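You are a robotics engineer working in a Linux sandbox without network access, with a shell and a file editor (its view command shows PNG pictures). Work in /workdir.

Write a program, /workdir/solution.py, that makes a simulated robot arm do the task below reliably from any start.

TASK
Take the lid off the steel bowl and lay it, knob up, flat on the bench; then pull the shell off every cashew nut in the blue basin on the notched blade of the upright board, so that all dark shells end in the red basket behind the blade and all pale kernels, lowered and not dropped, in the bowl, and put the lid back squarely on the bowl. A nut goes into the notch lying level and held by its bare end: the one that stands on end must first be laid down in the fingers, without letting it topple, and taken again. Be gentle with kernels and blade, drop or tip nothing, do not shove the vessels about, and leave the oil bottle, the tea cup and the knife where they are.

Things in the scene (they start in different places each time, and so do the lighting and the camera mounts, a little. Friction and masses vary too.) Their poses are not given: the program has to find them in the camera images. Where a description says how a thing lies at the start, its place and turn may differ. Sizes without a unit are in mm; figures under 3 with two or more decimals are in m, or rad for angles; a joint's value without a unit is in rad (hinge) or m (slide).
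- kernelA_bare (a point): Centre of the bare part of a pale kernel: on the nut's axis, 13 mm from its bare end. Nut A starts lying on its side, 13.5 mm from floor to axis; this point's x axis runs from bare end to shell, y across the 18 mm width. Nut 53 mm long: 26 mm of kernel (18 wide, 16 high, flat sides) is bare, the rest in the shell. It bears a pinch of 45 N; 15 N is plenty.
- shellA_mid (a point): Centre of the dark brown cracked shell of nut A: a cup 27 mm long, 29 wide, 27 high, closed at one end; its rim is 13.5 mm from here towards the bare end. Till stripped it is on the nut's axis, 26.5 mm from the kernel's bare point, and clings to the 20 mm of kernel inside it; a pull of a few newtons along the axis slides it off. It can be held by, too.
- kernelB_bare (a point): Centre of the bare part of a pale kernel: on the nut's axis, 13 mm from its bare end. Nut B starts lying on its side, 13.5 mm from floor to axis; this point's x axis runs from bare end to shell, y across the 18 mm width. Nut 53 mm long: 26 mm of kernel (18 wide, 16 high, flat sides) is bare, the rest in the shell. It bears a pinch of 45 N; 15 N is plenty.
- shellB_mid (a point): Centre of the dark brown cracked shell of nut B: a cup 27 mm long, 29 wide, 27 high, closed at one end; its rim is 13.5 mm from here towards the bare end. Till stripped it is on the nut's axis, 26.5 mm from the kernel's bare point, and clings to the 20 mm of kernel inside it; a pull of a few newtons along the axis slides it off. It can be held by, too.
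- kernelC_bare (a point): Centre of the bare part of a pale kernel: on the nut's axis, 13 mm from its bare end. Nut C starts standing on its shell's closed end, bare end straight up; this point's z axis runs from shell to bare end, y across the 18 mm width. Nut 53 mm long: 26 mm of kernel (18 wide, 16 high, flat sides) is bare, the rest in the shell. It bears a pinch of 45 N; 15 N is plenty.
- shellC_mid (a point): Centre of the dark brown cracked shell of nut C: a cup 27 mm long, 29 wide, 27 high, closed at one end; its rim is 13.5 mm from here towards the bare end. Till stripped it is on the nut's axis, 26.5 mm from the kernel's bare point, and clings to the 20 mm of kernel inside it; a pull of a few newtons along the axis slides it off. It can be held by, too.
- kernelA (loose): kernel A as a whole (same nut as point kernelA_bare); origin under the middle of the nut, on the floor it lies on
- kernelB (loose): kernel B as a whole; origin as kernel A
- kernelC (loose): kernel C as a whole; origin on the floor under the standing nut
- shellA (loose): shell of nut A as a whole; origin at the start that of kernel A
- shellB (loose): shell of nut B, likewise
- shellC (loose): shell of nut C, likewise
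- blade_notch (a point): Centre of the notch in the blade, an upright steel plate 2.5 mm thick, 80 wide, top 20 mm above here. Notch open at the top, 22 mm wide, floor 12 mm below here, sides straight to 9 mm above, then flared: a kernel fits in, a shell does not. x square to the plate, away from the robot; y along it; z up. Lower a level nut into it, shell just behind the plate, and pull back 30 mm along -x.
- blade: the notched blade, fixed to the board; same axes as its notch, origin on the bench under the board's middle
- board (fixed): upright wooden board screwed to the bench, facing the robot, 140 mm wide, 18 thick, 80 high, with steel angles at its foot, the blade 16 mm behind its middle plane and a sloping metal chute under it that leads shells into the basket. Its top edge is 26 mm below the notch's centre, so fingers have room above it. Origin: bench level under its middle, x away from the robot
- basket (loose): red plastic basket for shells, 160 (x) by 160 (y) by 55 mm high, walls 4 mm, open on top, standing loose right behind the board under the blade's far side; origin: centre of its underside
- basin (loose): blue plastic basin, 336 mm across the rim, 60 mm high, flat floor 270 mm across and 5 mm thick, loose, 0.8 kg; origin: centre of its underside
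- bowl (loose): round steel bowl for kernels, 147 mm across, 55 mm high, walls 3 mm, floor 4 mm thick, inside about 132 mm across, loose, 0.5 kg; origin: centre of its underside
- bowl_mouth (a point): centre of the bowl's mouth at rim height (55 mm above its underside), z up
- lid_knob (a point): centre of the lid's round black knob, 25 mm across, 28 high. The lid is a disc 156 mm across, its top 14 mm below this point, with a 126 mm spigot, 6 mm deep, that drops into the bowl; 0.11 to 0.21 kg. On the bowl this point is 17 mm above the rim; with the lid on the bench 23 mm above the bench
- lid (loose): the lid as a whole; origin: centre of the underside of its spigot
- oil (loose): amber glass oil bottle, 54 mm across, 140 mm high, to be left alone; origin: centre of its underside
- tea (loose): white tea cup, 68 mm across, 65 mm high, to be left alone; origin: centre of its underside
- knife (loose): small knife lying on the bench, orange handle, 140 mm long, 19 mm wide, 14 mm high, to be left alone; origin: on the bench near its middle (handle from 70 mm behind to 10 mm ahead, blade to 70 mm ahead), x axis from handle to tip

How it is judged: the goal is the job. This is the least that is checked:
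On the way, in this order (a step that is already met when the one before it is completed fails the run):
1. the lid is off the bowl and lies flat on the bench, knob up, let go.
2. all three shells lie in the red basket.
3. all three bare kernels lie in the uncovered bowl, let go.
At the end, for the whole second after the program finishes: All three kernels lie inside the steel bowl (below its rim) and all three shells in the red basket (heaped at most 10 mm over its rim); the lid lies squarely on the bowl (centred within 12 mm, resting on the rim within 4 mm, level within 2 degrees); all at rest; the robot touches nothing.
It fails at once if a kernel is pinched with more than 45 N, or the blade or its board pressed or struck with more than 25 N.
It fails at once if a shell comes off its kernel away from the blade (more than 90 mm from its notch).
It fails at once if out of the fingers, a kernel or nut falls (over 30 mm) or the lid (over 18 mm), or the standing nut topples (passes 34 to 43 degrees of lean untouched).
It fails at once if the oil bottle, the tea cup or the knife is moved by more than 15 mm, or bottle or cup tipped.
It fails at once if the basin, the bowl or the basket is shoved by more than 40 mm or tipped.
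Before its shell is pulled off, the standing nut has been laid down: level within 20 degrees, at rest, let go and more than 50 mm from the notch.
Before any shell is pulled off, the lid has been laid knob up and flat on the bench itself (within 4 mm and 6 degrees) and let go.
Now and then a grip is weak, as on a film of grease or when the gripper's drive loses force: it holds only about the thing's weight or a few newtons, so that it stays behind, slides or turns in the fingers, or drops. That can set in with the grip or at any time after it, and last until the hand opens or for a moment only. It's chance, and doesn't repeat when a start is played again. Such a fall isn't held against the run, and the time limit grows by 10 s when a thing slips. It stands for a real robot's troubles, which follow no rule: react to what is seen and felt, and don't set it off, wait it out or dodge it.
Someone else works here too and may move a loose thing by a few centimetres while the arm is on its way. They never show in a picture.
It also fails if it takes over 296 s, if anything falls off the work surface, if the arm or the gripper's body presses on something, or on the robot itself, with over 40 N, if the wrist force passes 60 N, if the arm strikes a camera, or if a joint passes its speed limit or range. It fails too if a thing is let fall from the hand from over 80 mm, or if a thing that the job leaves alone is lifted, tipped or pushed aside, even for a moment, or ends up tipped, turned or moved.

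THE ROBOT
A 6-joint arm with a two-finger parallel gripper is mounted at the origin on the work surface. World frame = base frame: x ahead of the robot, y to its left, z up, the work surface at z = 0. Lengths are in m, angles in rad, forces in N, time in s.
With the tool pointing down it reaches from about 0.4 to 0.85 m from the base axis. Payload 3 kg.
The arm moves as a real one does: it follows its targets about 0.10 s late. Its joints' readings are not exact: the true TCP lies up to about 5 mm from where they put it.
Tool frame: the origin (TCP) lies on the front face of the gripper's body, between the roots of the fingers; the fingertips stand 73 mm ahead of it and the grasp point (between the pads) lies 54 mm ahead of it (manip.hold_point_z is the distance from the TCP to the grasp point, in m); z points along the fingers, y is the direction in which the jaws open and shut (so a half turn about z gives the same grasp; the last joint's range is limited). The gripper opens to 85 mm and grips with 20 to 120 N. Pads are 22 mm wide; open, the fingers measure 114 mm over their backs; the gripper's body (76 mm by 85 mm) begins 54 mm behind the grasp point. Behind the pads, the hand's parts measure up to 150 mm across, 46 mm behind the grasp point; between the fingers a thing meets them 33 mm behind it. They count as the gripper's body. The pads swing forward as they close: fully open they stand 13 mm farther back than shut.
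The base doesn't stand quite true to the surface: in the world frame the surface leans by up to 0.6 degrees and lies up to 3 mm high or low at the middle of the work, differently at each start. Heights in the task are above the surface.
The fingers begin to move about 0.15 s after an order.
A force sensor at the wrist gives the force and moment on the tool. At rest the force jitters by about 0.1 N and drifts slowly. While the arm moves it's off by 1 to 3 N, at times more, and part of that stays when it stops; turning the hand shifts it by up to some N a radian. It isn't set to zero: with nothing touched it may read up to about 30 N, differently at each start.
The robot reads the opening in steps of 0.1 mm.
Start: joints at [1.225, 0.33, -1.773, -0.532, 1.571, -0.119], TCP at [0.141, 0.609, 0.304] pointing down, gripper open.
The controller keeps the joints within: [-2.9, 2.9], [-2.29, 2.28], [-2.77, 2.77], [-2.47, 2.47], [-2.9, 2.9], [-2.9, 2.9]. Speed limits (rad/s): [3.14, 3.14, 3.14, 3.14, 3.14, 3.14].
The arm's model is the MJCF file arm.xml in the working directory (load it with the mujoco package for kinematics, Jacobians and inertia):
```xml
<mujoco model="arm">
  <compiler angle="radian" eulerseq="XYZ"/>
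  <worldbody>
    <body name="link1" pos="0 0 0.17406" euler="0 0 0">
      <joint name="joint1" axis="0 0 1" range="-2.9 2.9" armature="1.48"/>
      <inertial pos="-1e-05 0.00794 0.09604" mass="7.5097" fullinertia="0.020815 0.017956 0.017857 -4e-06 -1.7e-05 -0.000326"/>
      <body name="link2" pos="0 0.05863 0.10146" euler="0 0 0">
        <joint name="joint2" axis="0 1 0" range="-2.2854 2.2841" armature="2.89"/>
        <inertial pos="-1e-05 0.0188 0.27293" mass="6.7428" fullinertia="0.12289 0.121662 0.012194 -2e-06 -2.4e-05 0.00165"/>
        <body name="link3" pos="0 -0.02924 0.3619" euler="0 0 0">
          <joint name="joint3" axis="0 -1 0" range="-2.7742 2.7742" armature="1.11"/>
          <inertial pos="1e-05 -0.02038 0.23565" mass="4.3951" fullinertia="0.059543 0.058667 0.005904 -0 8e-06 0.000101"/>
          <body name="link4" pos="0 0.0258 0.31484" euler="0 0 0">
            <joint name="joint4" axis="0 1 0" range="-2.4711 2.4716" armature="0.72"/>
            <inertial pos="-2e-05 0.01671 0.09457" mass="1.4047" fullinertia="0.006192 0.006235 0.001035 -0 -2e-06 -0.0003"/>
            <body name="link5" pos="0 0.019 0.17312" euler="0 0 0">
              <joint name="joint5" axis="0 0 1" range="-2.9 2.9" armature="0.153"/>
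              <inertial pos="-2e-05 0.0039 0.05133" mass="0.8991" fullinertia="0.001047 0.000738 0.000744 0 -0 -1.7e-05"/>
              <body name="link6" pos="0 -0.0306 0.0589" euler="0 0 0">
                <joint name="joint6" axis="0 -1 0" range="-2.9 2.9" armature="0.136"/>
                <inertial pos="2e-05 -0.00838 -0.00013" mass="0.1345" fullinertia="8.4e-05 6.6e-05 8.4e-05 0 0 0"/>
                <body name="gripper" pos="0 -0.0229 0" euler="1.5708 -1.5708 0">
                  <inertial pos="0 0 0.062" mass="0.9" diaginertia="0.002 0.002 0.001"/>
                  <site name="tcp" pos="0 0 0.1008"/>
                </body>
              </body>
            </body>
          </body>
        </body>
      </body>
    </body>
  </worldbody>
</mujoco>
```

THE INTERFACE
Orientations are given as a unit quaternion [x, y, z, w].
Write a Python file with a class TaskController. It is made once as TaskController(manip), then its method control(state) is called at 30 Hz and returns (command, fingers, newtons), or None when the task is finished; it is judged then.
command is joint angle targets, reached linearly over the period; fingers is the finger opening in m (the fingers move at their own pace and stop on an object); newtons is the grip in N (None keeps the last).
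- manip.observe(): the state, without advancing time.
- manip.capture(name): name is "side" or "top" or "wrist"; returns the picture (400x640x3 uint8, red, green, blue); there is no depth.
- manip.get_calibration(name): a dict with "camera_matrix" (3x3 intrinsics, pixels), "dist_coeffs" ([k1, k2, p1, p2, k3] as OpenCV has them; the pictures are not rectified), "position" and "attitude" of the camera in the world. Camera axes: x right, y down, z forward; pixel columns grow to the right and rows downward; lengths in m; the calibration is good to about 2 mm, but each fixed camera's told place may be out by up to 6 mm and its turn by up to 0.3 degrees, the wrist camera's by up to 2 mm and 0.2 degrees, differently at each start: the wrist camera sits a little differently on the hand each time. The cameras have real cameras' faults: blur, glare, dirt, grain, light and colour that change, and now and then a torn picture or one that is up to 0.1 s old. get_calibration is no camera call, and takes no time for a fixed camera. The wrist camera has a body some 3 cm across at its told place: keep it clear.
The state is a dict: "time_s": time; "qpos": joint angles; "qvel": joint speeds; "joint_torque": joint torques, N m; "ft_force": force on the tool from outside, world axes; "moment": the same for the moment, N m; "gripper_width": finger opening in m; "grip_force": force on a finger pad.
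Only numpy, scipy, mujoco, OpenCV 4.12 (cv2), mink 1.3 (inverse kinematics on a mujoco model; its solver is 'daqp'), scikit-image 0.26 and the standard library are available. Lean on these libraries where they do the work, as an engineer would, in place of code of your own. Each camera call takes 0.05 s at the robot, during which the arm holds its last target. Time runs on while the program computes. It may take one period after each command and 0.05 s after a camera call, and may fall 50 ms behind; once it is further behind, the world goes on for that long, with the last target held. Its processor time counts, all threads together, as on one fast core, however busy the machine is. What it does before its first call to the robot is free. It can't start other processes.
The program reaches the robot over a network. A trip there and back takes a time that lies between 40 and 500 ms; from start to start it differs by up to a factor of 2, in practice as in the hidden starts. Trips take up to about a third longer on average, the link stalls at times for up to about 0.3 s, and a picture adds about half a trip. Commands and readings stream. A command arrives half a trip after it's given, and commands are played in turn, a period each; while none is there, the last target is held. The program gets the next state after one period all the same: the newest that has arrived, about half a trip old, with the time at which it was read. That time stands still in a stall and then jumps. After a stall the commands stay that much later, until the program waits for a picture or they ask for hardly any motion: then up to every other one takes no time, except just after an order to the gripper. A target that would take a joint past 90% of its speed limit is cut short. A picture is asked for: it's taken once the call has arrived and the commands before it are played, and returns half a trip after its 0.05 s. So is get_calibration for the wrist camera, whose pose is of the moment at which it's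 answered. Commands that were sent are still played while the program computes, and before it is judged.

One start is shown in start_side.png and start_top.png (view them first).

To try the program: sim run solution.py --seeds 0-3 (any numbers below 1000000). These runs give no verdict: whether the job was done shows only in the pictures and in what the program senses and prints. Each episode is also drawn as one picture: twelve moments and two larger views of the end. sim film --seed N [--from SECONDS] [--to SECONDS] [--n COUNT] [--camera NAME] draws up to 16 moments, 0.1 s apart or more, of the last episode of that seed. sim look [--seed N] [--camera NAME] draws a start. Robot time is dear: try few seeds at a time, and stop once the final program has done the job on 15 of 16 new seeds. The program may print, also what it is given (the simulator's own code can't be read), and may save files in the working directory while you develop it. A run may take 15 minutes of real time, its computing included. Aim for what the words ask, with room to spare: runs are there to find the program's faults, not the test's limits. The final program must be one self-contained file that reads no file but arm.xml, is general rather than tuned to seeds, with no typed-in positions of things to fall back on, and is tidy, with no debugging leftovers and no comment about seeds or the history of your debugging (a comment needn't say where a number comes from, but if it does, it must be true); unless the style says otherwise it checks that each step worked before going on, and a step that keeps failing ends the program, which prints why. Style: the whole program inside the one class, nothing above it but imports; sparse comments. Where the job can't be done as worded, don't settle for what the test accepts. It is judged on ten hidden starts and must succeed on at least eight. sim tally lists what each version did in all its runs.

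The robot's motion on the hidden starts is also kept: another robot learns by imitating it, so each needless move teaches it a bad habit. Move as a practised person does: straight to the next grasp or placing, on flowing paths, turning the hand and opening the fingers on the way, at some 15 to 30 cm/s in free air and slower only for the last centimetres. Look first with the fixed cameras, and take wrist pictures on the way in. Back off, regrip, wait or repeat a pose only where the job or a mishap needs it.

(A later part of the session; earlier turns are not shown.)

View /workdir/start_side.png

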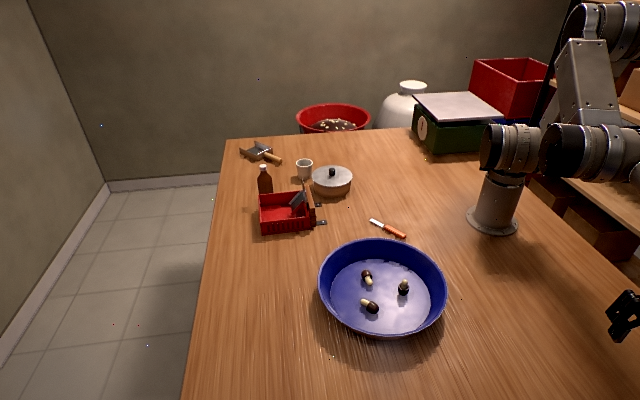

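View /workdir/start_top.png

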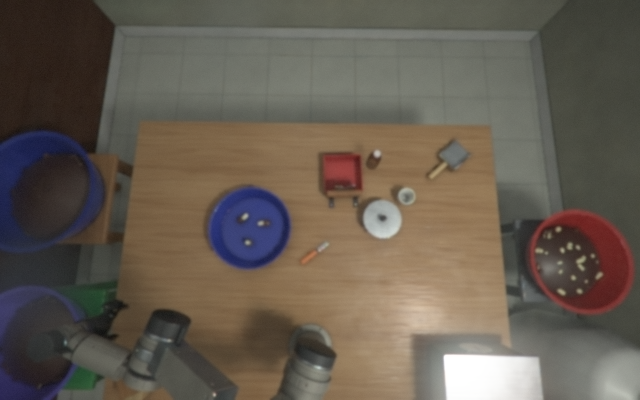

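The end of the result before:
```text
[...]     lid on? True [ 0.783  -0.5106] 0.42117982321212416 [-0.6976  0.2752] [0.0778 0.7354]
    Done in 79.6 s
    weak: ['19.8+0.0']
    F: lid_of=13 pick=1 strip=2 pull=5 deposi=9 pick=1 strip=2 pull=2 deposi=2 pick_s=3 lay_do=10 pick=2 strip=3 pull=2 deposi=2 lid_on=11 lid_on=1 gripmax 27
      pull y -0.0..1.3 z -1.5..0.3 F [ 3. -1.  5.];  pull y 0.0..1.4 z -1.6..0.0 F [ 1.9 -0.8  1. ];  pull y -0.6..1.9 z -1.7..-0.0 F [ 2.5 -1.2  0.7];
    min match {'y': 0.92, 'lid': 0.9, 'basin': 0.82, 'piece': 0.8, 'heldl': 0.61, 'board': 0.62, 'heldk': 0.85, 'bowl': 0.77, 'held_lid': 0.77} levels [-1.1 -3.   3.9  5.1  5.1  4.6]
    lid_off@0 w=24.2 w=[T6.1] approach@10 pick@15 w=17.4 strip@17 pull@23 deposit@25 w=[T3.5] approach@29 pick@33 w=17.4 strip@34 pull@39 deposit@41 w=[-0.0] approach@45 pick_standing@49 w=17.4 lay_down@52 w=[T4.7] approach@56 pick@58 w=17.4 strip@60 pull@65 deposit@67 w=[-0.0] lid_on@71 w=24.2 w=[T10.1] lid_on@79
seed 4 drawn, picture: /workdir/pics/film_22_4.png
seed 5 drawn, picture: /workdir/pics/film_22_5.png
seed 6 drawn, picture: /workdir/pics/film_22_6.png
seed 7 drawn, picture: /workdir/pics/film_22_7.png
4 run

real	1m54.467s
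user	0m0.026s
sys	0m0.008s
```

```bash
cd /workdir; cat > dev/t11.py <<'E'
from show import *
sheet(tiles('0.70546',None,33,50,zoom=2)[:7]+tiles('0.69127',('find_held','find_piece'),55,66,zoom=2)+tiles('0.66370',('find_held_lid','find_lid'),70,99)+tiles('0.66370',('find_held',),18,28,zoom=2),5)
for k in ks[4:]:
    L,c=load(k); A=np.array(L['log'])
    for f in L['fits']:
        v=c.make_view(*L['views'][f['i']][:4]); t=L['views'][f['i']][4]
        if f['n']=='find_held_lid': print(k,'held lid',(f['r'][0][:3]-v['tip'])@v['axes']*1000,np.degrees(f['r'][0][4:]),[round(a[2],2) for a in f['all']],'bowl',f['r'][1][:3]*1000,f['bowl'][:3]*1000)
        if f['n']=='find_lid': print(k,'lid',f['r'][:3]*1000)
        if f['n']=='find_board': print('   board',f['r'][:3]*1000,np.degrees(f['r'][3]).round(2),round(max(a[2] for a in f['all']),2))
        if f['n']=='find_held' and f['r'] is not None:
            print('   %.0f'%t,f['a'][0],(f['r'][:3]-v['tip'])@v['axes']*1000,np.degrees([c.wrap(f['r'][3]-np.arctan2(v['axes'][1,0],v['axes'][0,0])),f['r'][4],f['r'][5]]),round(max(a[2] for a in f['all']),2))
plot('0.69127',46,70)
E
python dev/t11.py
```

View /workdir/d/v.png

View /workdir/d/p.png

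```text
0.70546 lid [ 498.98 -314.01   62.05]
   22 lying [19.14  0.08 -6.19] [ 0.47  1.04 -8.9 ] 0.79
   board [560.07 -10.28 108.92] 10.26 0.67
   26 kernel [20.72  0.15 -7.57] [ 0.45  2.26 -2.  ] 0.78
   28 kernel [20.72  0.14 -7.91] [0.3  3.34 2.39] 0.9
   54 lying [20.83  0.3  -9.85] [ 2.82 -1.01 86.34] 0.81
   board [560.03 -10.34 108.83] 10.26 0.68
   57 kernel [19.68  0.2  -6.68] [ 0.85  0.16 -0.77] 0.79
   60 kernel [19.78  0.18 -7.44] [0.51 0.77 5.1 ] 0.86
   79 lying [19.66  0.01 -7.29] [-2.58 -0.11 89.32] 0.75
   board [560.08 -10.18 108.64] 10.44 0.7
   83 kernel [20.6   0.05 -7.41] [  1.18   0.83 175.93] 0.85
   85 kernel [20.68 -0.02 -7.98] [  0.28   2.07 177.22] 0.9
0.70546 lid [ 314.36 -278.47   13.76]
0.70546 held lid [-0.16  0.3   6.57] [0.71 0.39] [0.63] bowl [ 498.73 -312.8    59.05] [ 498.98 -313.64   59.05]
0.70546 lid [ 500.15 -313.76   62.74]
0.66847 lid [ 473.75 -329.17   55.06]
   20 lying [20.45 -0.06 -6.88] [ 1.   -0.08  7.43] 0.74
   board [545.91 -12.79 105.42] 0.32 0.71
   24 kernel [20.61  0.05 -7.37] [ 0.43 -0.41 14.31] 0.81
   26 kernel [21.06  0.22 -7.45] [0.3  2.76 1.31] 0.92
   37 lying [20.35  0.05 -8.17] [ 0.58 -0.38 -4.31] 0.78
   board [545.93 -12.75 105.31] 0.32 0.69
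   41 kernel [20.33  0.11 -8.1 ] [ 0.38  0.25 -1.14] 0.77
   43 kernel [20.81  0.27 -7.96] [ 0.13  4.21 -0.96] 0.88
   62 lying [20.9   0.33 -8.42] [-0.49 -1.59 -6.49] 0.75
   board [545.72 -11.97 104.97] 0.65 0.71
   66 kernel [20.11  0.14 -7.36] [ 0.5  -0.93  4.33] 0.81
   68 kernel [20.45  0.32 -7.28] [ 0.16  2.31 -1.16] 0.85
0.66847 lid [ 289.39 -305.64    6.05]
0.66847 held lid [-0.61  0.09  6.77] [1.49 0.44] [0.86] bowl [ 473.52 -328.09   52.06] [ 473.78 -328.78   52.06]
0.66847 lid [ 475.2  -329.53   55.48]
0.69127 lid [ 547.03 -344.92   60.77]
   19 lying [19.9   0.13 -9.06] [ 0.03 -1.35 -2.51] 0.66
   board [618.7  -51.06 108.95] -1.76 0.69
   22 kernel [19.14  0.15 -7.05] [-0.06  1.73  1.69] 0.74
   24 kernel [19.2   0.12 -7.27] [0.14 1.15 0.55] 0.82
   36 lying [21.36  0.13 -8.63] [ 0.67 -0.41 -5.29] 0.71
   board [618.58 -51.59 108.67] -1.64 0.7
   39 kernel [21.19  0.1  -7.87] [ 0.26  3.64 -6.96] 0.72
   41 kernel [21.27  0.19 -7.7 ] [-0.14  3.65 -9.6 ] 0.79
   61 lying [20.52  0.48 -8.34] [-0.23 -1.84 -6.13] 0.73
   board [618.65 -51.41 108.93] -1.77 0.71
   65 kernel [21.51  0.17 -6.91] [ 0.15  3.62 -0.8 ] 0.75
   67 kernel [21.45  0.19 -7.15] [0.81 7.81 2.57] 0.73
0.69127 lid [ 386.22 -249.25   12.96]
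0.69127 held lid [-0.65  0.15  6.51] [1.39 0.1 ] [0.72] bowl [ 546.85 -344.27   57.77] [ 547.01 -344.16   57.77]
0.69127 lid [ 548.14 -344.85   61.6 ]
0.66370 lid [ 473.99 -328.08   56.95]
   21 lying [22.15 -0.05 -7.21] [ 1.62  2.13 -6.5 ] 0.61
   board [544.49 -36.75 106.37] -6.86 0.64
   25 kernel [21.75 -0.18 -6.8 ] [-0.68  2.95 46.22] 0.85
   27 kernel [21.98 -0.05 -7.48] [0.27 6.02 2.31] 0.87
   37 lying [20.96 -0.06 -8.22] [  1.26  -5.15 291.17] 0.76
   board [544.63 -36.11 107.19] -6.74 0.63
   41 kernel [20.48 -0.19 -7.76] [-1.07 -0.94 44.3 ] 0.86
   43 kernel [20.51  0.01 -8.2 ] [0.26 1.39 3.93] 0.88
   63 lying [21.86 -0.63 -8.44] [  0.88  -6.   278.24] 0.79
   board [545.18 -37.31 106.93] -6.92 0.62
   67 kernel [21.07 -0.24 -7.  ] [  1.29  -0.48 183.59] 0.89
   69 kernel [21.25 -0.28 -7.79] [  0.63   0.6  183.85] 0.89
0.66370 lid [ 265.93 -328.42    6.8 ]
0.66370 held lid [-0.31  0.04  6.48] [1.43 0.38] [0.77] bowl [ 472.37 -326.67   53.95] [ 474.16 -327.38   53.95]
0.66370 lid [ 473.15 -327.18   57.37]
```

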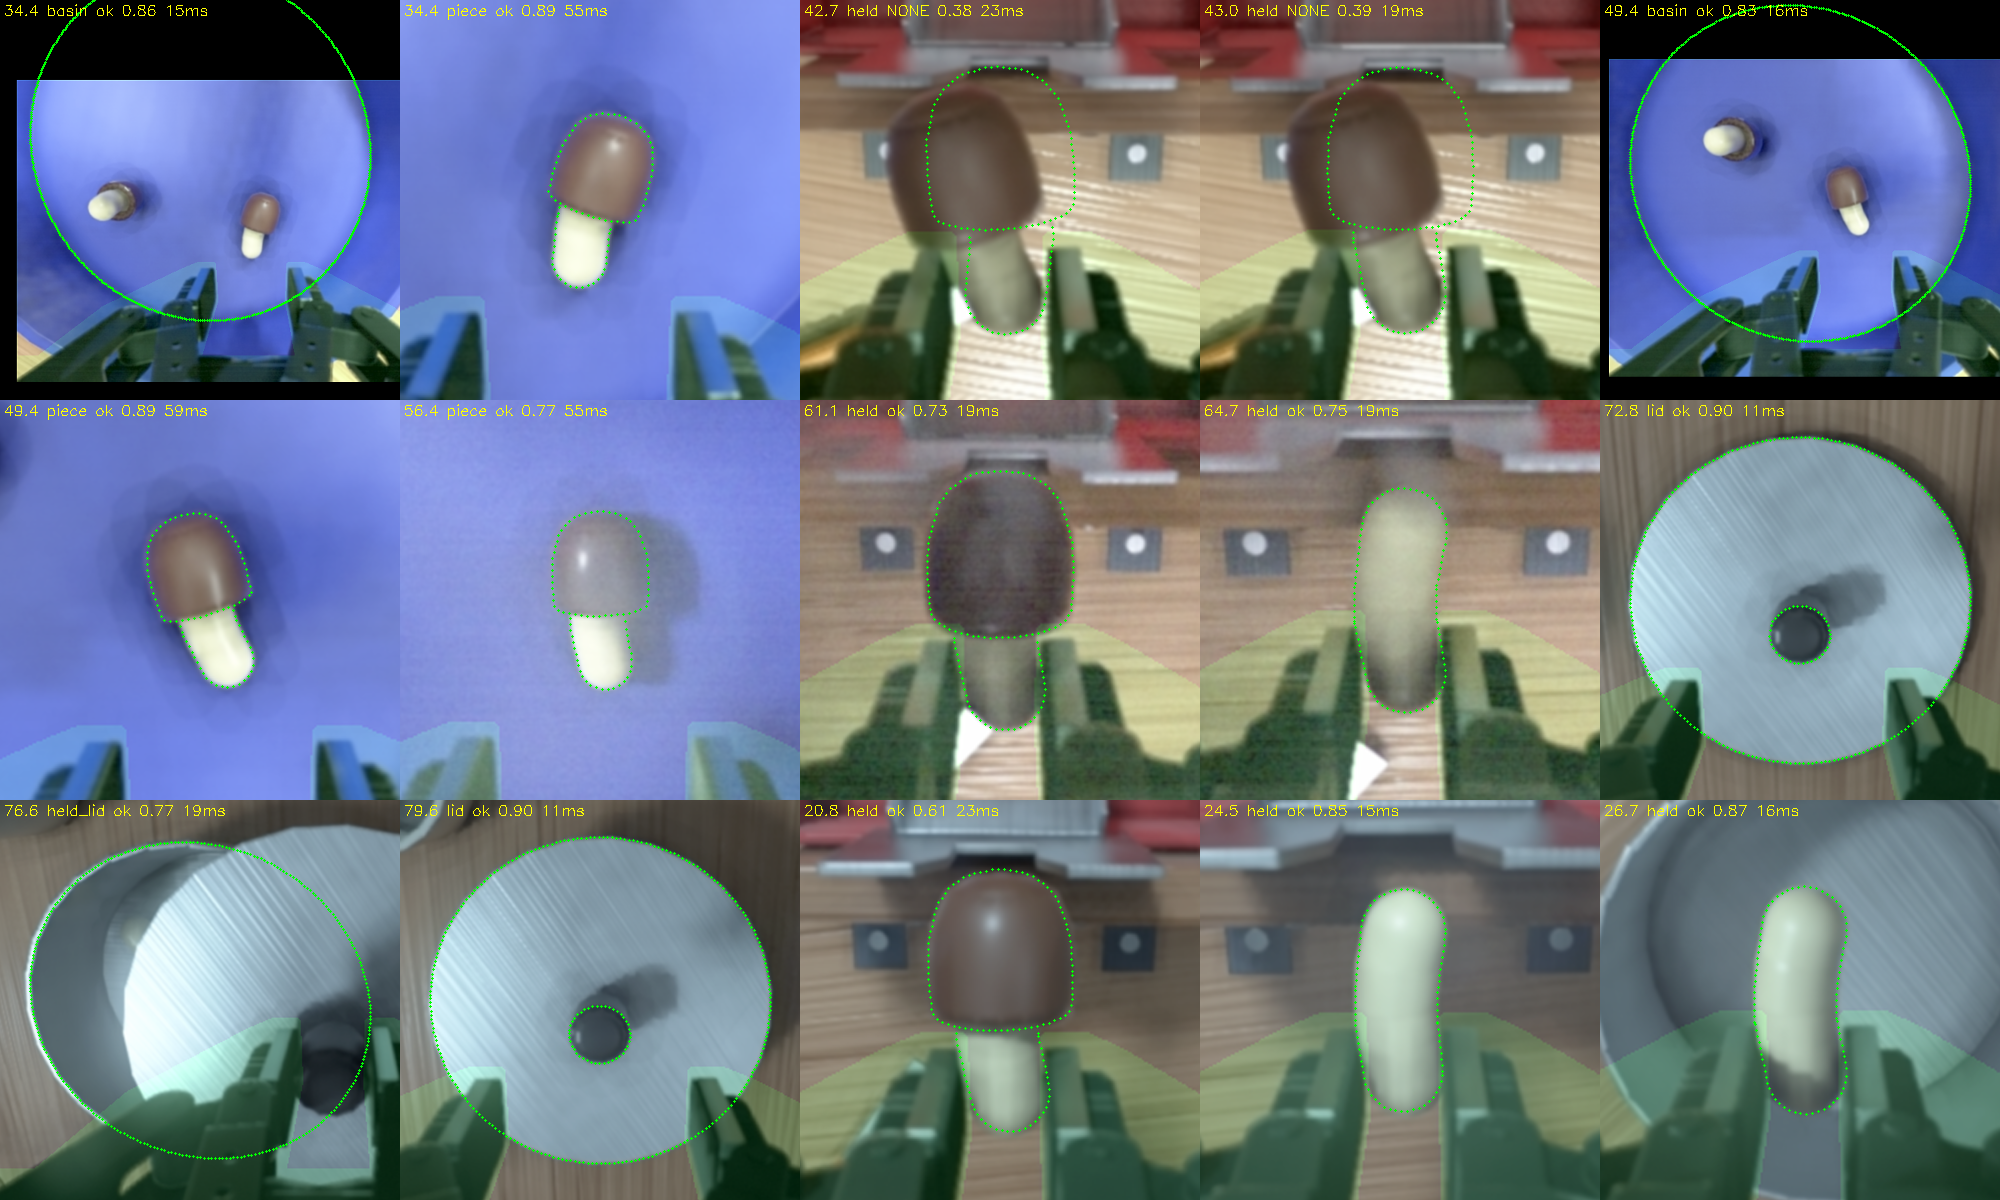

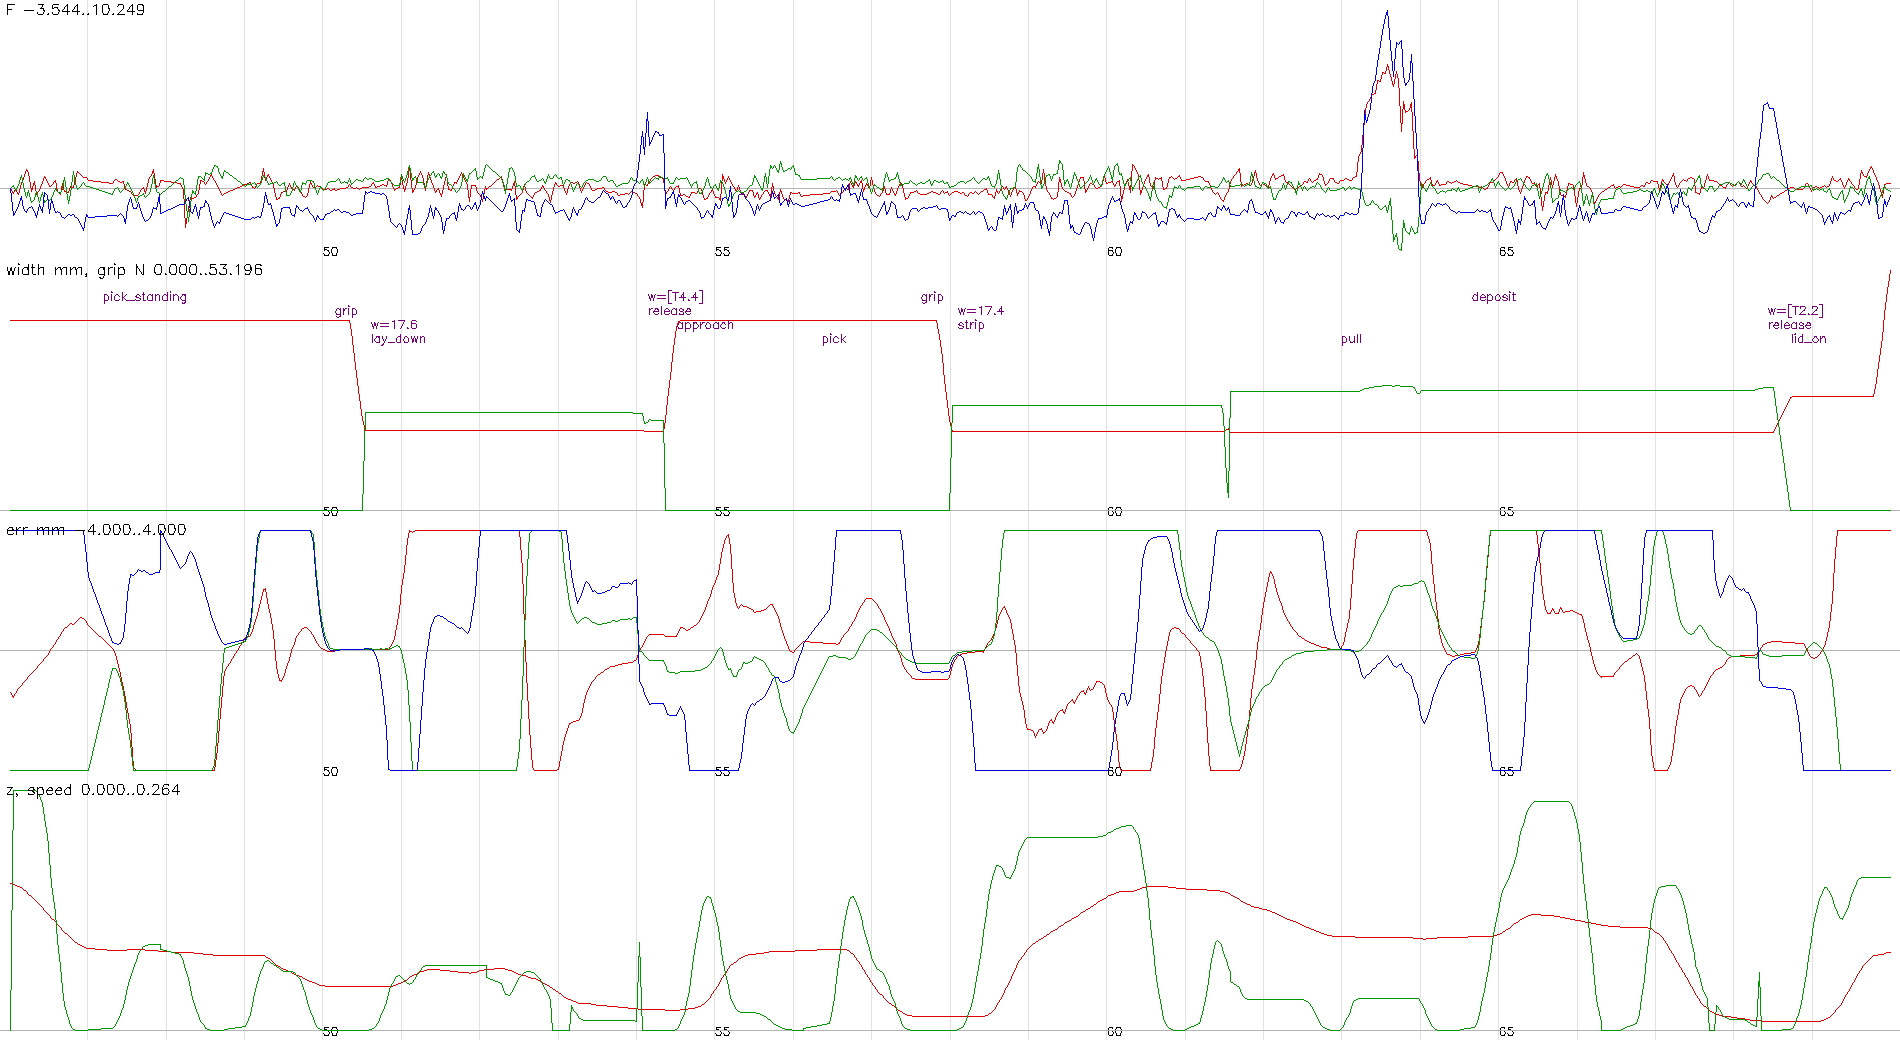

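```bash
cd /workdir; cat > dev/t12.py <<'E'
from show import *
for k in (ks[5],ks[7]):
    L,c=load(k); A=np.array(L['log']); t=A[:,0]; t0=[t for t,n in L['ev'] if n=='release'][-1]; i=np.searchsorted(t,t0)
    print(np.degrees(A[i,21]))
    for a in A[i-24:i+2:2]: print('%.2f'%a[0],a[13:16]-A[i-30,13:16],'M',a[24:27]-A[i-30,24:27],c.forward(a[1:7])[0]*1000,a[18:21]*1000,a[17].round(1))
    print(A[np.searchsorted(t,t0-3.5):i,17].min())
E
python dev/t12.py
```

```text
-97.31080772860045
77.17 [-1.41 -0.24 -0.64] M [0.   0.11 0.  ] [ 472.23 -327.53   73.96] [ 473.53 -328.7    70.83] 20.3
77.23 [-0.84 -0.35  0.24] M [-0.    0.07 -0.  ] [ 472.83 -328.07   73.14] [ 473.53 -328.7    69.21] 20.3
77.30 [-0.97 -0.41 -0.23] M [-0.02  0.07 -0.01] [ 473.23 -328.45   72.03] [ 473.53 -328.7    67.7 ] 20.3
77.36 [-1.13 -0.25 -0.34] M [-0.01  0.1   0.  ] [ 473.51 -328.7    70.92] [ 473.53 -328.7    66.43] 20.3
77.43 [-0.74 -0.46 -0.31] M [-0.03  0.08 -0.01] [ 473.81 -328.97   69.47] [ 473.53 -328.7    65.92] 20.3
77.51 [-0.53 -0.24 -0.28] M [ 0.01  0.08 -0.  ] [ 474.04 -329.18   68.05] [ 473.53 -328.7    65.49] 20.3
77.57 [-0.64  0.22 -0.14] M [0.02 0.06 0.  ] [ 474.17 -329.3    67.13] [ 473.53 -328.7    64.82] 20.3
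77.63 [-0.43  0.22 -0.14] M [0.03 0.05 0.01] [ 474.26 -329.37   66.64] [ 473.53 -328.7    64.27] 20.3
77.70 [-0.49  0.22 -0.11] M [0.04 0.06 0.01] [ 474.36 -329.46   66.24] [ 473.53 -328.7    64.  ] 20.4
77.77 [-0.45  0.17 -0.12] M [0.02 0.06 0.  ] [ 474.43 -329.53   65.73] [ 473.53 -328.7    63.47] 20.4
77.84 [-0.81  0.15  0.55] M [0.04 0.04 0.01] [ 474.5  -329.59   65.3 ] [ 473.53 -328.7    62.93] 20.4
77.90 [-1.26  0.6   5.63] M [0.19 0.18 0.02] [ 474.64 -329.71   65.17] [ 474.56 -329.64   66.19] 20.9
77.97 [-2.28  1.68 12.11] M [0.36 0.37 0.  ] [ 474.87 -329.92   65.1 ] [ 474.56 -329.64   66.19] 21.4
19.131579995155334
-89.80681451555714
77.33 [ 0.36 -0.68  0.1 ] M [-0.01 -0.05 -0.01] [ 467.04 -327.09   83.05] [ 472.38 -326.98   79.48] 19.7
77.39 [ 0.12 -0.29  0.53] M [-0.   -0.06 -0.01] [ 470.18 -327.03   82.01] [ 472.41 -326.98   77.85] 19.7
77.46 [0.36 0.1  0.93] M [-0.01 -0.04  0.01] [ 471.56 -326.72   80.16] [ 472.41 -326.98   76.22] 19.7
77.53 [0.34 0.28 0.58] M [-0.   -0.02  0.  ] [ 471.31 -326.07   77.57] [ 472.41 -326.98   74.59] 19.7
77.59 [-0.02  0.01 -0.39] M [0.01 0.01 0.  ] [ 471.13 -325.89   75.57] [ 472.41 -326.98   72.95] 19.7
77.67 [-0.32 -0.05 -0.01] M [-0. -0. -0.] [ 471.8  -326.49   74.57] [ 472.41 -326.98   71.32] 19.7
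77.73 [-0.57 -0.15 -0.05] M [-0.    0.01 -0.01] [ 472.19 -326.85   73.43] [ 472.41 -326.98   69.76] 19.7
77.79 [-0.16 -0.26  0.27] M [-0.01 -0.01 -0.01] [ 472.48 -327.1    72.34] [ 472.41 -326.98   68.4 ] 19.7
77.87 [-0.25 -0.56 -0.02] M [-0.01  0.01 -0.01] [ 472.79 -327.38   70.91] [ 472.41 -326.98   67.35] 19.7
77.93 [-0.47 -0.4   0.25] M [-0.02 -0.   -0.  ] [ 472.99 -327.57   69.67] [ 472.41 -326.98   67.35] 19.7
78.00 [-0.41 -0.48  1.05] M [-0.02 -0.01  0.  ] [ 473.17 -327.73   68.69] [ 472.41 -326.98   66.61] 19.7
78.07 [-0.92  0.04  4.18] M [0.04 0.11 0.  ] [ 473.36 -327.91   68.45] [ 473.29 -327.84   69.53] 20.1
78.13 [-0.32 -0.79  1.81] M [-0.07 -0.   -0.01] [ 473.41 -327.95   68.17] [ 473.29 -327.84   69.53] 20.2
19.703329503536224
```

```bash
cd /workdir; sim film --seed 7 --from 77.6 --to 78.7 --n 12 --camera wrist; python - <<'E'
import sys; sys.path.insert(0,'dev')
from show import *
for k in ks[4:8]:
    L,c=load(k); A=np.array(L['log']); t=A[:,0]; t0=[t for t,n in L['ev'] if n=='release'][-1]; i=np.searchsorted(t,t0)
    print(k, A[i-8:i+10,15]-A[i-12,15]); print(np.array([c.forward(a[1:7])[0][2]*1000 for a in A[i-8:i+10]]))
E
```

```text
picture: /workdir/pics/part_1_7.png
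0.70546 [ 0.05  0.34  0.24  0.43  0.56  5.74  8.69 12.   13.44 12.32 12.52 12.55 12.54 12.47 12.47 12.44  1.75  1.38]
[70.33 70.04 69.67 69.43 69.14 68.95 68.93 68.9  68.88 68.89 68.88 68.89 68.89 68.89 68.89 68.89 68.8  68.79]
0.66847 [ 0.03  0.23  0.02  0.18  0.69  4.12  5.77  8.79 12.25 10.9  11.65 11.53 11.56 13.12 16.9  11.44  2.99  1.26]
[66.24 66.06 65.73 65.44 65.3  65.19 65.17 65.14 65.1  65.11 65.11 65.11 65.11 65.1  65.06 65.01 64.63 64.36]
0.69127 [ 0.09  0.2  -0.07  0.23  0.19  3.6   3.92  3.94  1.94  1.81  1.42  1.66  1.69  1.59  1.7   2.2   1.79  1.48]
[69.55 68.91 68.56 68.15 67.89 67.78 67.68 67.53 67.3  67.31 67.31 67.31 67.32 67.32 67.31 67.29 66.92 66.69]
0.66370 [ 0.03 -0.09  0.3   0.69  1.11  3.89  4.24  4.25  1.86  1.97  1.75  1.87  4.5   4.47  4.13  2.3   2.27  1.95]
[70.91 70.28 69.67 69.13 68.69 68.53 68.45 68.3  68.17 68.16 68.16 68.17 68.02 67.64 67.25 66.96 66.76 66.66]
```

View /workdir/pics/part_1_7.png

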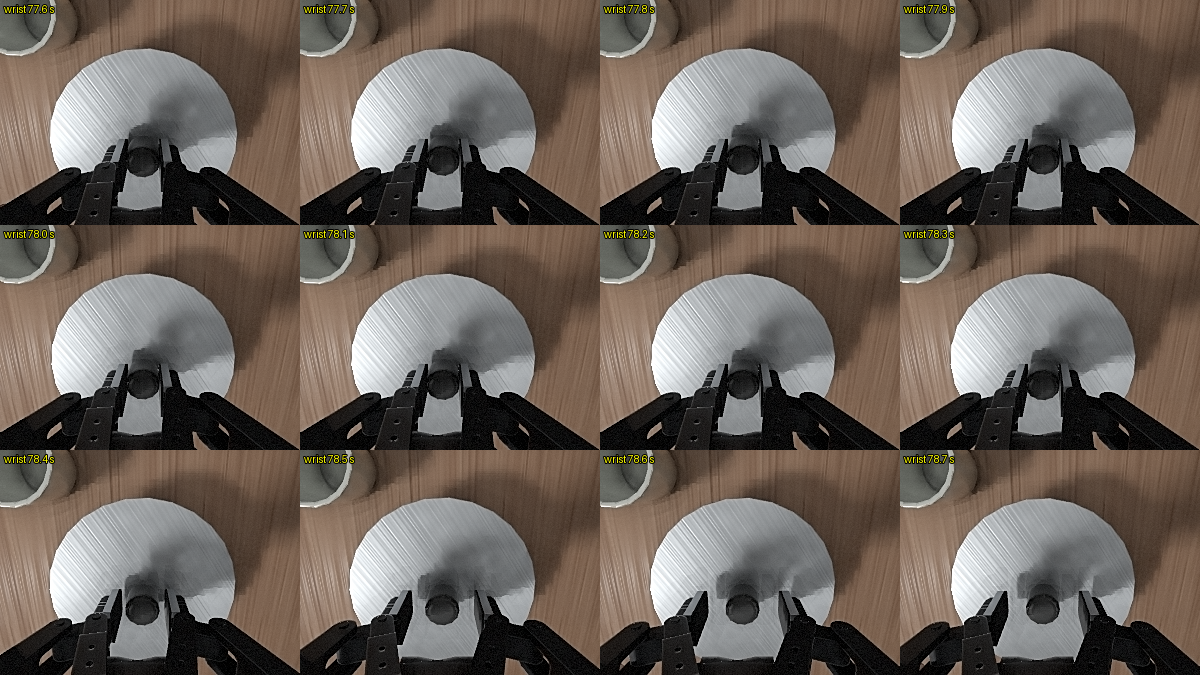

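```bash
cd /workdir; cat > dev/e2.py <<'E'
from ed import *
sub('h',"    SKEW = 0.3\n","")
sub('h',"self.opening, self.held_width, self.stale = 0.085, None, 0","self.opening, self.held_width, self.stale, self.weakest = 0.085, None, 0, 0.0")
sub('h',"        moved = abs(","        self.weakest = min(self.weakest, state[\"grip_force\"])\n        moved = abs(")
sub('m',"        self.view = self.make_view(camera","        self.weakest = self.state[\"grip_force\"]\n        self.view = self.make_view(camera")
sub('t',"self.CREEP), guard=2.5)\n        self.lid = np.r_[self.spot","self.CREEP), guard=4)\n        self.lid = np.r_[self.spot")
sub('t',"self.CREEP), guard=2.5, blend=0.4)\n        self.lid =","self.CREEP), guard=5, blend=0.4)\n        self.lid =")
sub('dev/dbg.py',"k.get('guard')==2.5","k.get('guard') and legs[-1][1]<.031")
between('t',"            for flip in (0, np.pi):","                for pitch in (0,","""            for half_turns in range(-3, 4):
                wanted = self.wrap(pose[3]) + half_turns * np.pi
                yaw = self.outward(point) + np.clip(wanted - self.outward(point), -self.TURN, self.TURN)
                skew = abs(yaw - wanted)
                if skew > 0.4:
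                    continue
                plain = along > 0 and name == "kernel" if half_turns % 2 else along < -0.01
""")
sub('t',"+ 10 * (skew > self.SKEW)","+ 3 * skew")
sub('m',"-2.87, 2.87)","-self.TURN, self.TURN)")
sub('h',"    STAND_TILT = np.radians(42)\n","    STAND_TILT, TURN = np.radians(42), 2.87\n")
sub('t',"""        return forwards and along < -0.01 and not grasp[4]
""","""        square = self.state["gripper_width"] < 0.0188
        return forwards and along < -0.01 and not grasp[4] and square
""")
between('t',"    def lay_down(","    def at_board(",'''    def lay_down(self, pitch, drag=False):
        """Lays the held nut level in the basin, to be taken again. With drag it may be hanging from the fingers."""
        ahead = -1 if self.offset[0] * (self.held_width - 0.023) > 0 else 1
        floor = self.floor(self.basin)
        pitch += 0.5 * drag
        inside = self.apart(self.pose, self.basin) < 0.135
        points = [self.basin[:2] + 0.05 * self.heading(a)[:2] for a in np.arange(6) * np.pi / 3]
        points += [self.basin[:2]] + [self.pose[:2]] * int(self.apart(self.pose, self.basin) < 0.09)
        options = []
        for point in points:
            for turn in (-2.1, -1.6, 1.6, 2.1) + (-0.8, 0, 0.8) * int(pitch <= 0.3 and ahead > 0):
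                yaw = self.outward(point) + turn
                down = np.r_[point, floor + self.RISE["lying"] - self.offset[2] * (not drag), yaw, pitch]
                nut = np.r_[point + self.offset[0] * self.heading(yaw)[:2], floor + self.RISE["lying"],
                            yaw + np.pi * (ahead < 0), 0, 0]
                room = min([self.clearance(down, self.OPEN, self.nuts), 0.012, 0.08 - self.apart(nut, self.basin) + 0.012]
                           + [self.apart(nut, other) - 0.065 for _, other in self.nuts])
                options.append((0.1 * abs(yaw - self.pose[3]) + self.apart(down, self.pose) - 100 * room, down, nut))
        down, nut = next((option[1:] for option in sorted(options, key=lambda option: option[0])
                          if self.reachable(option[1])), (None, None))
        if down is None:
            raise RuntimeError("there is no place to lay the nut down")
        # Coming down backwards levels a nut that has swung down in the fingers.
        sweep = np.r_[0.6 * ahead * self.heading(down[3])[:2] * (pitch > 0.3), 1, 0, 0]
        if inside and (not self.nuts or self.apart(down, self.pose) < 0.03):
            legs = [(self.above(self.pose, 0.02), self.NEAR), (down + (0.036 if pitch else 0.02) * sweep, self.FAST)]
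        else:
            legs = self.route(self.above(down + 0.04 * sweep, 0.065), 0.11) + [(down + 0.04 * sweep, self.BRISK)]
        yield from self.glide(*legs, (down + 0.006 * sweep, self.NEAR * 0.8),
                              (self.above(down, -0.002), self.CREEP * 1.3), guard=2.5)
        yield from self.release(self.OPEN)
        self.piece = ("lying", nut)
        return False

''')
sub('t',"""if not blocked and self.state["grip_force"] > 0.4 * self.GRIP_N:""","""if not blocked and self.weakest > 0.5 * self.GRIP_N:""")
sub('t',"""            if nut is None or self.state["grip_force"] < 0.4 * self.GRIP_N:""","""            if nut is None or self.weakest < 0.5 * self.GRIP_N:""")
E
python dev/e2.py; python dev/off.py
cat > dev/mk.py <<'E'
import sys
# fault injection for development: (event, occurrence, delay s, duration s, extra opening m)
open('/workdir/dev/inj.py','w').write('''import sys; sys.path.insert(0,'/workdir/dev')
import dbg
PLAN=%s
class TaskController(dbg.TaskController):
    def control(s,st):
        r=super().control(st)
        if r is None: return r
        for j,(n,k,d,dur,w) in enumerate(PLAN.get(s.key,PLAN.get('*',[]))):
            T=[t for t,e in s.L['ev'] if e==n]
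            if len(T)>k and 0<=st['time_s']-T[k]-d<dur and s.opening==0: return r[0],w,r[2]
        return r
'''%sys.argv[1])
E
python dev/mk.py "{'0.68586':[('pull',0,0.0,.7,.021)],'0.69155':[('strip',0,2.1,.3,.03),('deposit',0,.7,.3,.03)],'0.68020':[('lid_off',0,7.9,.3,.04),('pull',1,0.0,.7,.021)],'0.70546':[('lay_down',1,.9,.3,.03),('deposit',1,1.2,.3,.03)]}"
sim run dev/inj.py --seeds 0-2; sim run dev/inj.py --seeds 4
```

```text
seed 0: ran (36.9 s, 1.16 s of it while the program computed)
  peaks (forces smoothed over 0.04 s; joint_speed as a share of its limit): {'wrist_N': 19.79, 'joint_speed': 0.47}
  printed:
    key 0.68586
    At 16.9 s, shelling nut 1: it slipped out of the fingers
    At 20.4 s, shelling nut 1: it slipped out of the fingers
    At 29.4 s, shelling nut 1: it slipped out of the fingers
    Stopped at 35.3 s: the standing nut is out of reach
    weak: ['16.2+0.4', '19.8+0.4', '28.4+0.8']
    F: lid_of=24 pick=1 strip=2 pick=2 strip=2 pick=1 strip=3 pull=1 search=2 pick_s=0 gripmax 23
      pull y -0.3..0.3 z -2.0..1.6 F [0.8 0.8 0.8];
    min match {'y': 0.84, 'lid': 0.9, 'basin': 0.85, 'piece': 0.54, 'heldl': 0.73, 'board': 0.64} levels [2.1 1.1 3.9 3.9 4. ]
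    lid_off@1 w=24.2 w=[T7.0] approach@11 pick@14 w=17.4 strip@16 approach@17 pick@18 w=17.4 strip@20 approach@20 pick@21 w=17.4 strip@23 pull@28 search@29 approach@34 pick_standing@35
seed 1: ran (103.93 s, 1.04 s of it while the program computed)
  peaks (forces smoothed over 0.04 s; joint_speed as a share of its limit): {'wrist_N': 9.31, 'joint_speed': 0.54}
  printed:
    key 0.69155
    At 19.6 s, shelling nut 1: it slipped out of the fingers
    At 40.1 s, shelling nut 1: it slipped out of the fingers
    At 80.2 s, shelling nut 3: it slipped out of the fingers
    lid on? True [ 1.1794 -0.47  ] 0.12565042167664991 [0.0087 0.0776] [0.8441 0.193 ]
    Done in 102.6 s
    weak: ['19.1+0.1', '24.9+0.1', '39.6+0.1', '39.9+0.1', '79.6+0.3']
    F: lid_of=10 pick=1 strip=2 search=2 pick=3 lay_do=5 pick=2 strip=3 pull=3 deposi=3 search=2 pick=3 deposi=11 pick=1 strip=2 pull=2 deposi=2 pick_s=2 lay_do=6 pick=2 strip=1 pick=2 strip=2 pull=2 deposi=2 lid_on=11 lid_on=1 gripmax 28
      pull y -0.0..2.0 z -1.9..0.0 F [ 2.3  1.1 -0.8];  pull y -0.0..2.0 z -2.0..0.4 F [ 2.2 -0.7 -0.8];  pull y -0.0..2.0 z -1.9..0.0 F [ 2.6  0.6 -1. ];
    min match {'y': 0.95, 'lid': 0.93, 'basin': 0.7, 'piece': 0.73, 'heldl': 0.7, 'board': 0.65, 'heldk': 0.76, 'bowl': 0.73, 'held_lid': 0.88} levels [ 1.   1.9 -0.1  1.2  0.8  0.7  0.   0.1]
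    lid_off@0 w=24.2 w=[T8.9] approach@10 pick@15 w=17.4 strip@17 search@20 approach@21 pick@23 w=17.4 lay_down@25 w=[T6.4] approach@29 pick@30 w=17.4 strip@32 pull@37 deposit@39 search@40 approach@41 pick@43 w=15.4 deposit@45 w=[T2.7] approach@49 pick@53 w=17.4 strip@55 pull@60 deposit@61 w=[-0.0] approach@66 pick_standing@69 w=18.1 lay_down@73 w=[T6.3] approach@76 pick@78 w=17.4 strip@79 approach@80 pick@81 w=17.4 strip@83 pull@87 deposit@89 w=[-0.0] lid_on@93 w=24.2 w=[T5.2] lid_on@101
seed 2: stopped at 69.54 s: the force at the wrist passed 60 N (69.54 s, 0.74 s of it while the program computed)
  peaks (forces smoothed over 0.04 s; joint_speed as a share of its limit): {'wrist_N': 62.03, 'joint_speed': 0.47}
  printed:
    key 0.68020
    At 37.5 s, shelling nut 2: it slipped out of the fingers
seed 0 drawn, picture: /workdir/pics/film_25_0.png
seed 1 drawn, picture: /workdir/pics/film_25_1.png
seed 2 drawn, picture: /workdir/pics/film_25_2.png
3 run
seed 4: stopped at 70.62 s: the force at the wrist passed 60 N (70.62 s, 0.75 s of it while the program computed)
  peaks (forces smoothed over 0.04 s; joint_speed as a share of its limit): {'wrist_N': 60.75, 'joint_speed': 0.75}
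  printed:
    key 0.70546
    At 47.5 s, shelling nut 2: it slipped out of the fingers
    At 56.8 s, shelling nut 3: it slipped out of the fingers
seed 4 drawn, picture: /workdir/pics/film_26_4.png
1 run
```

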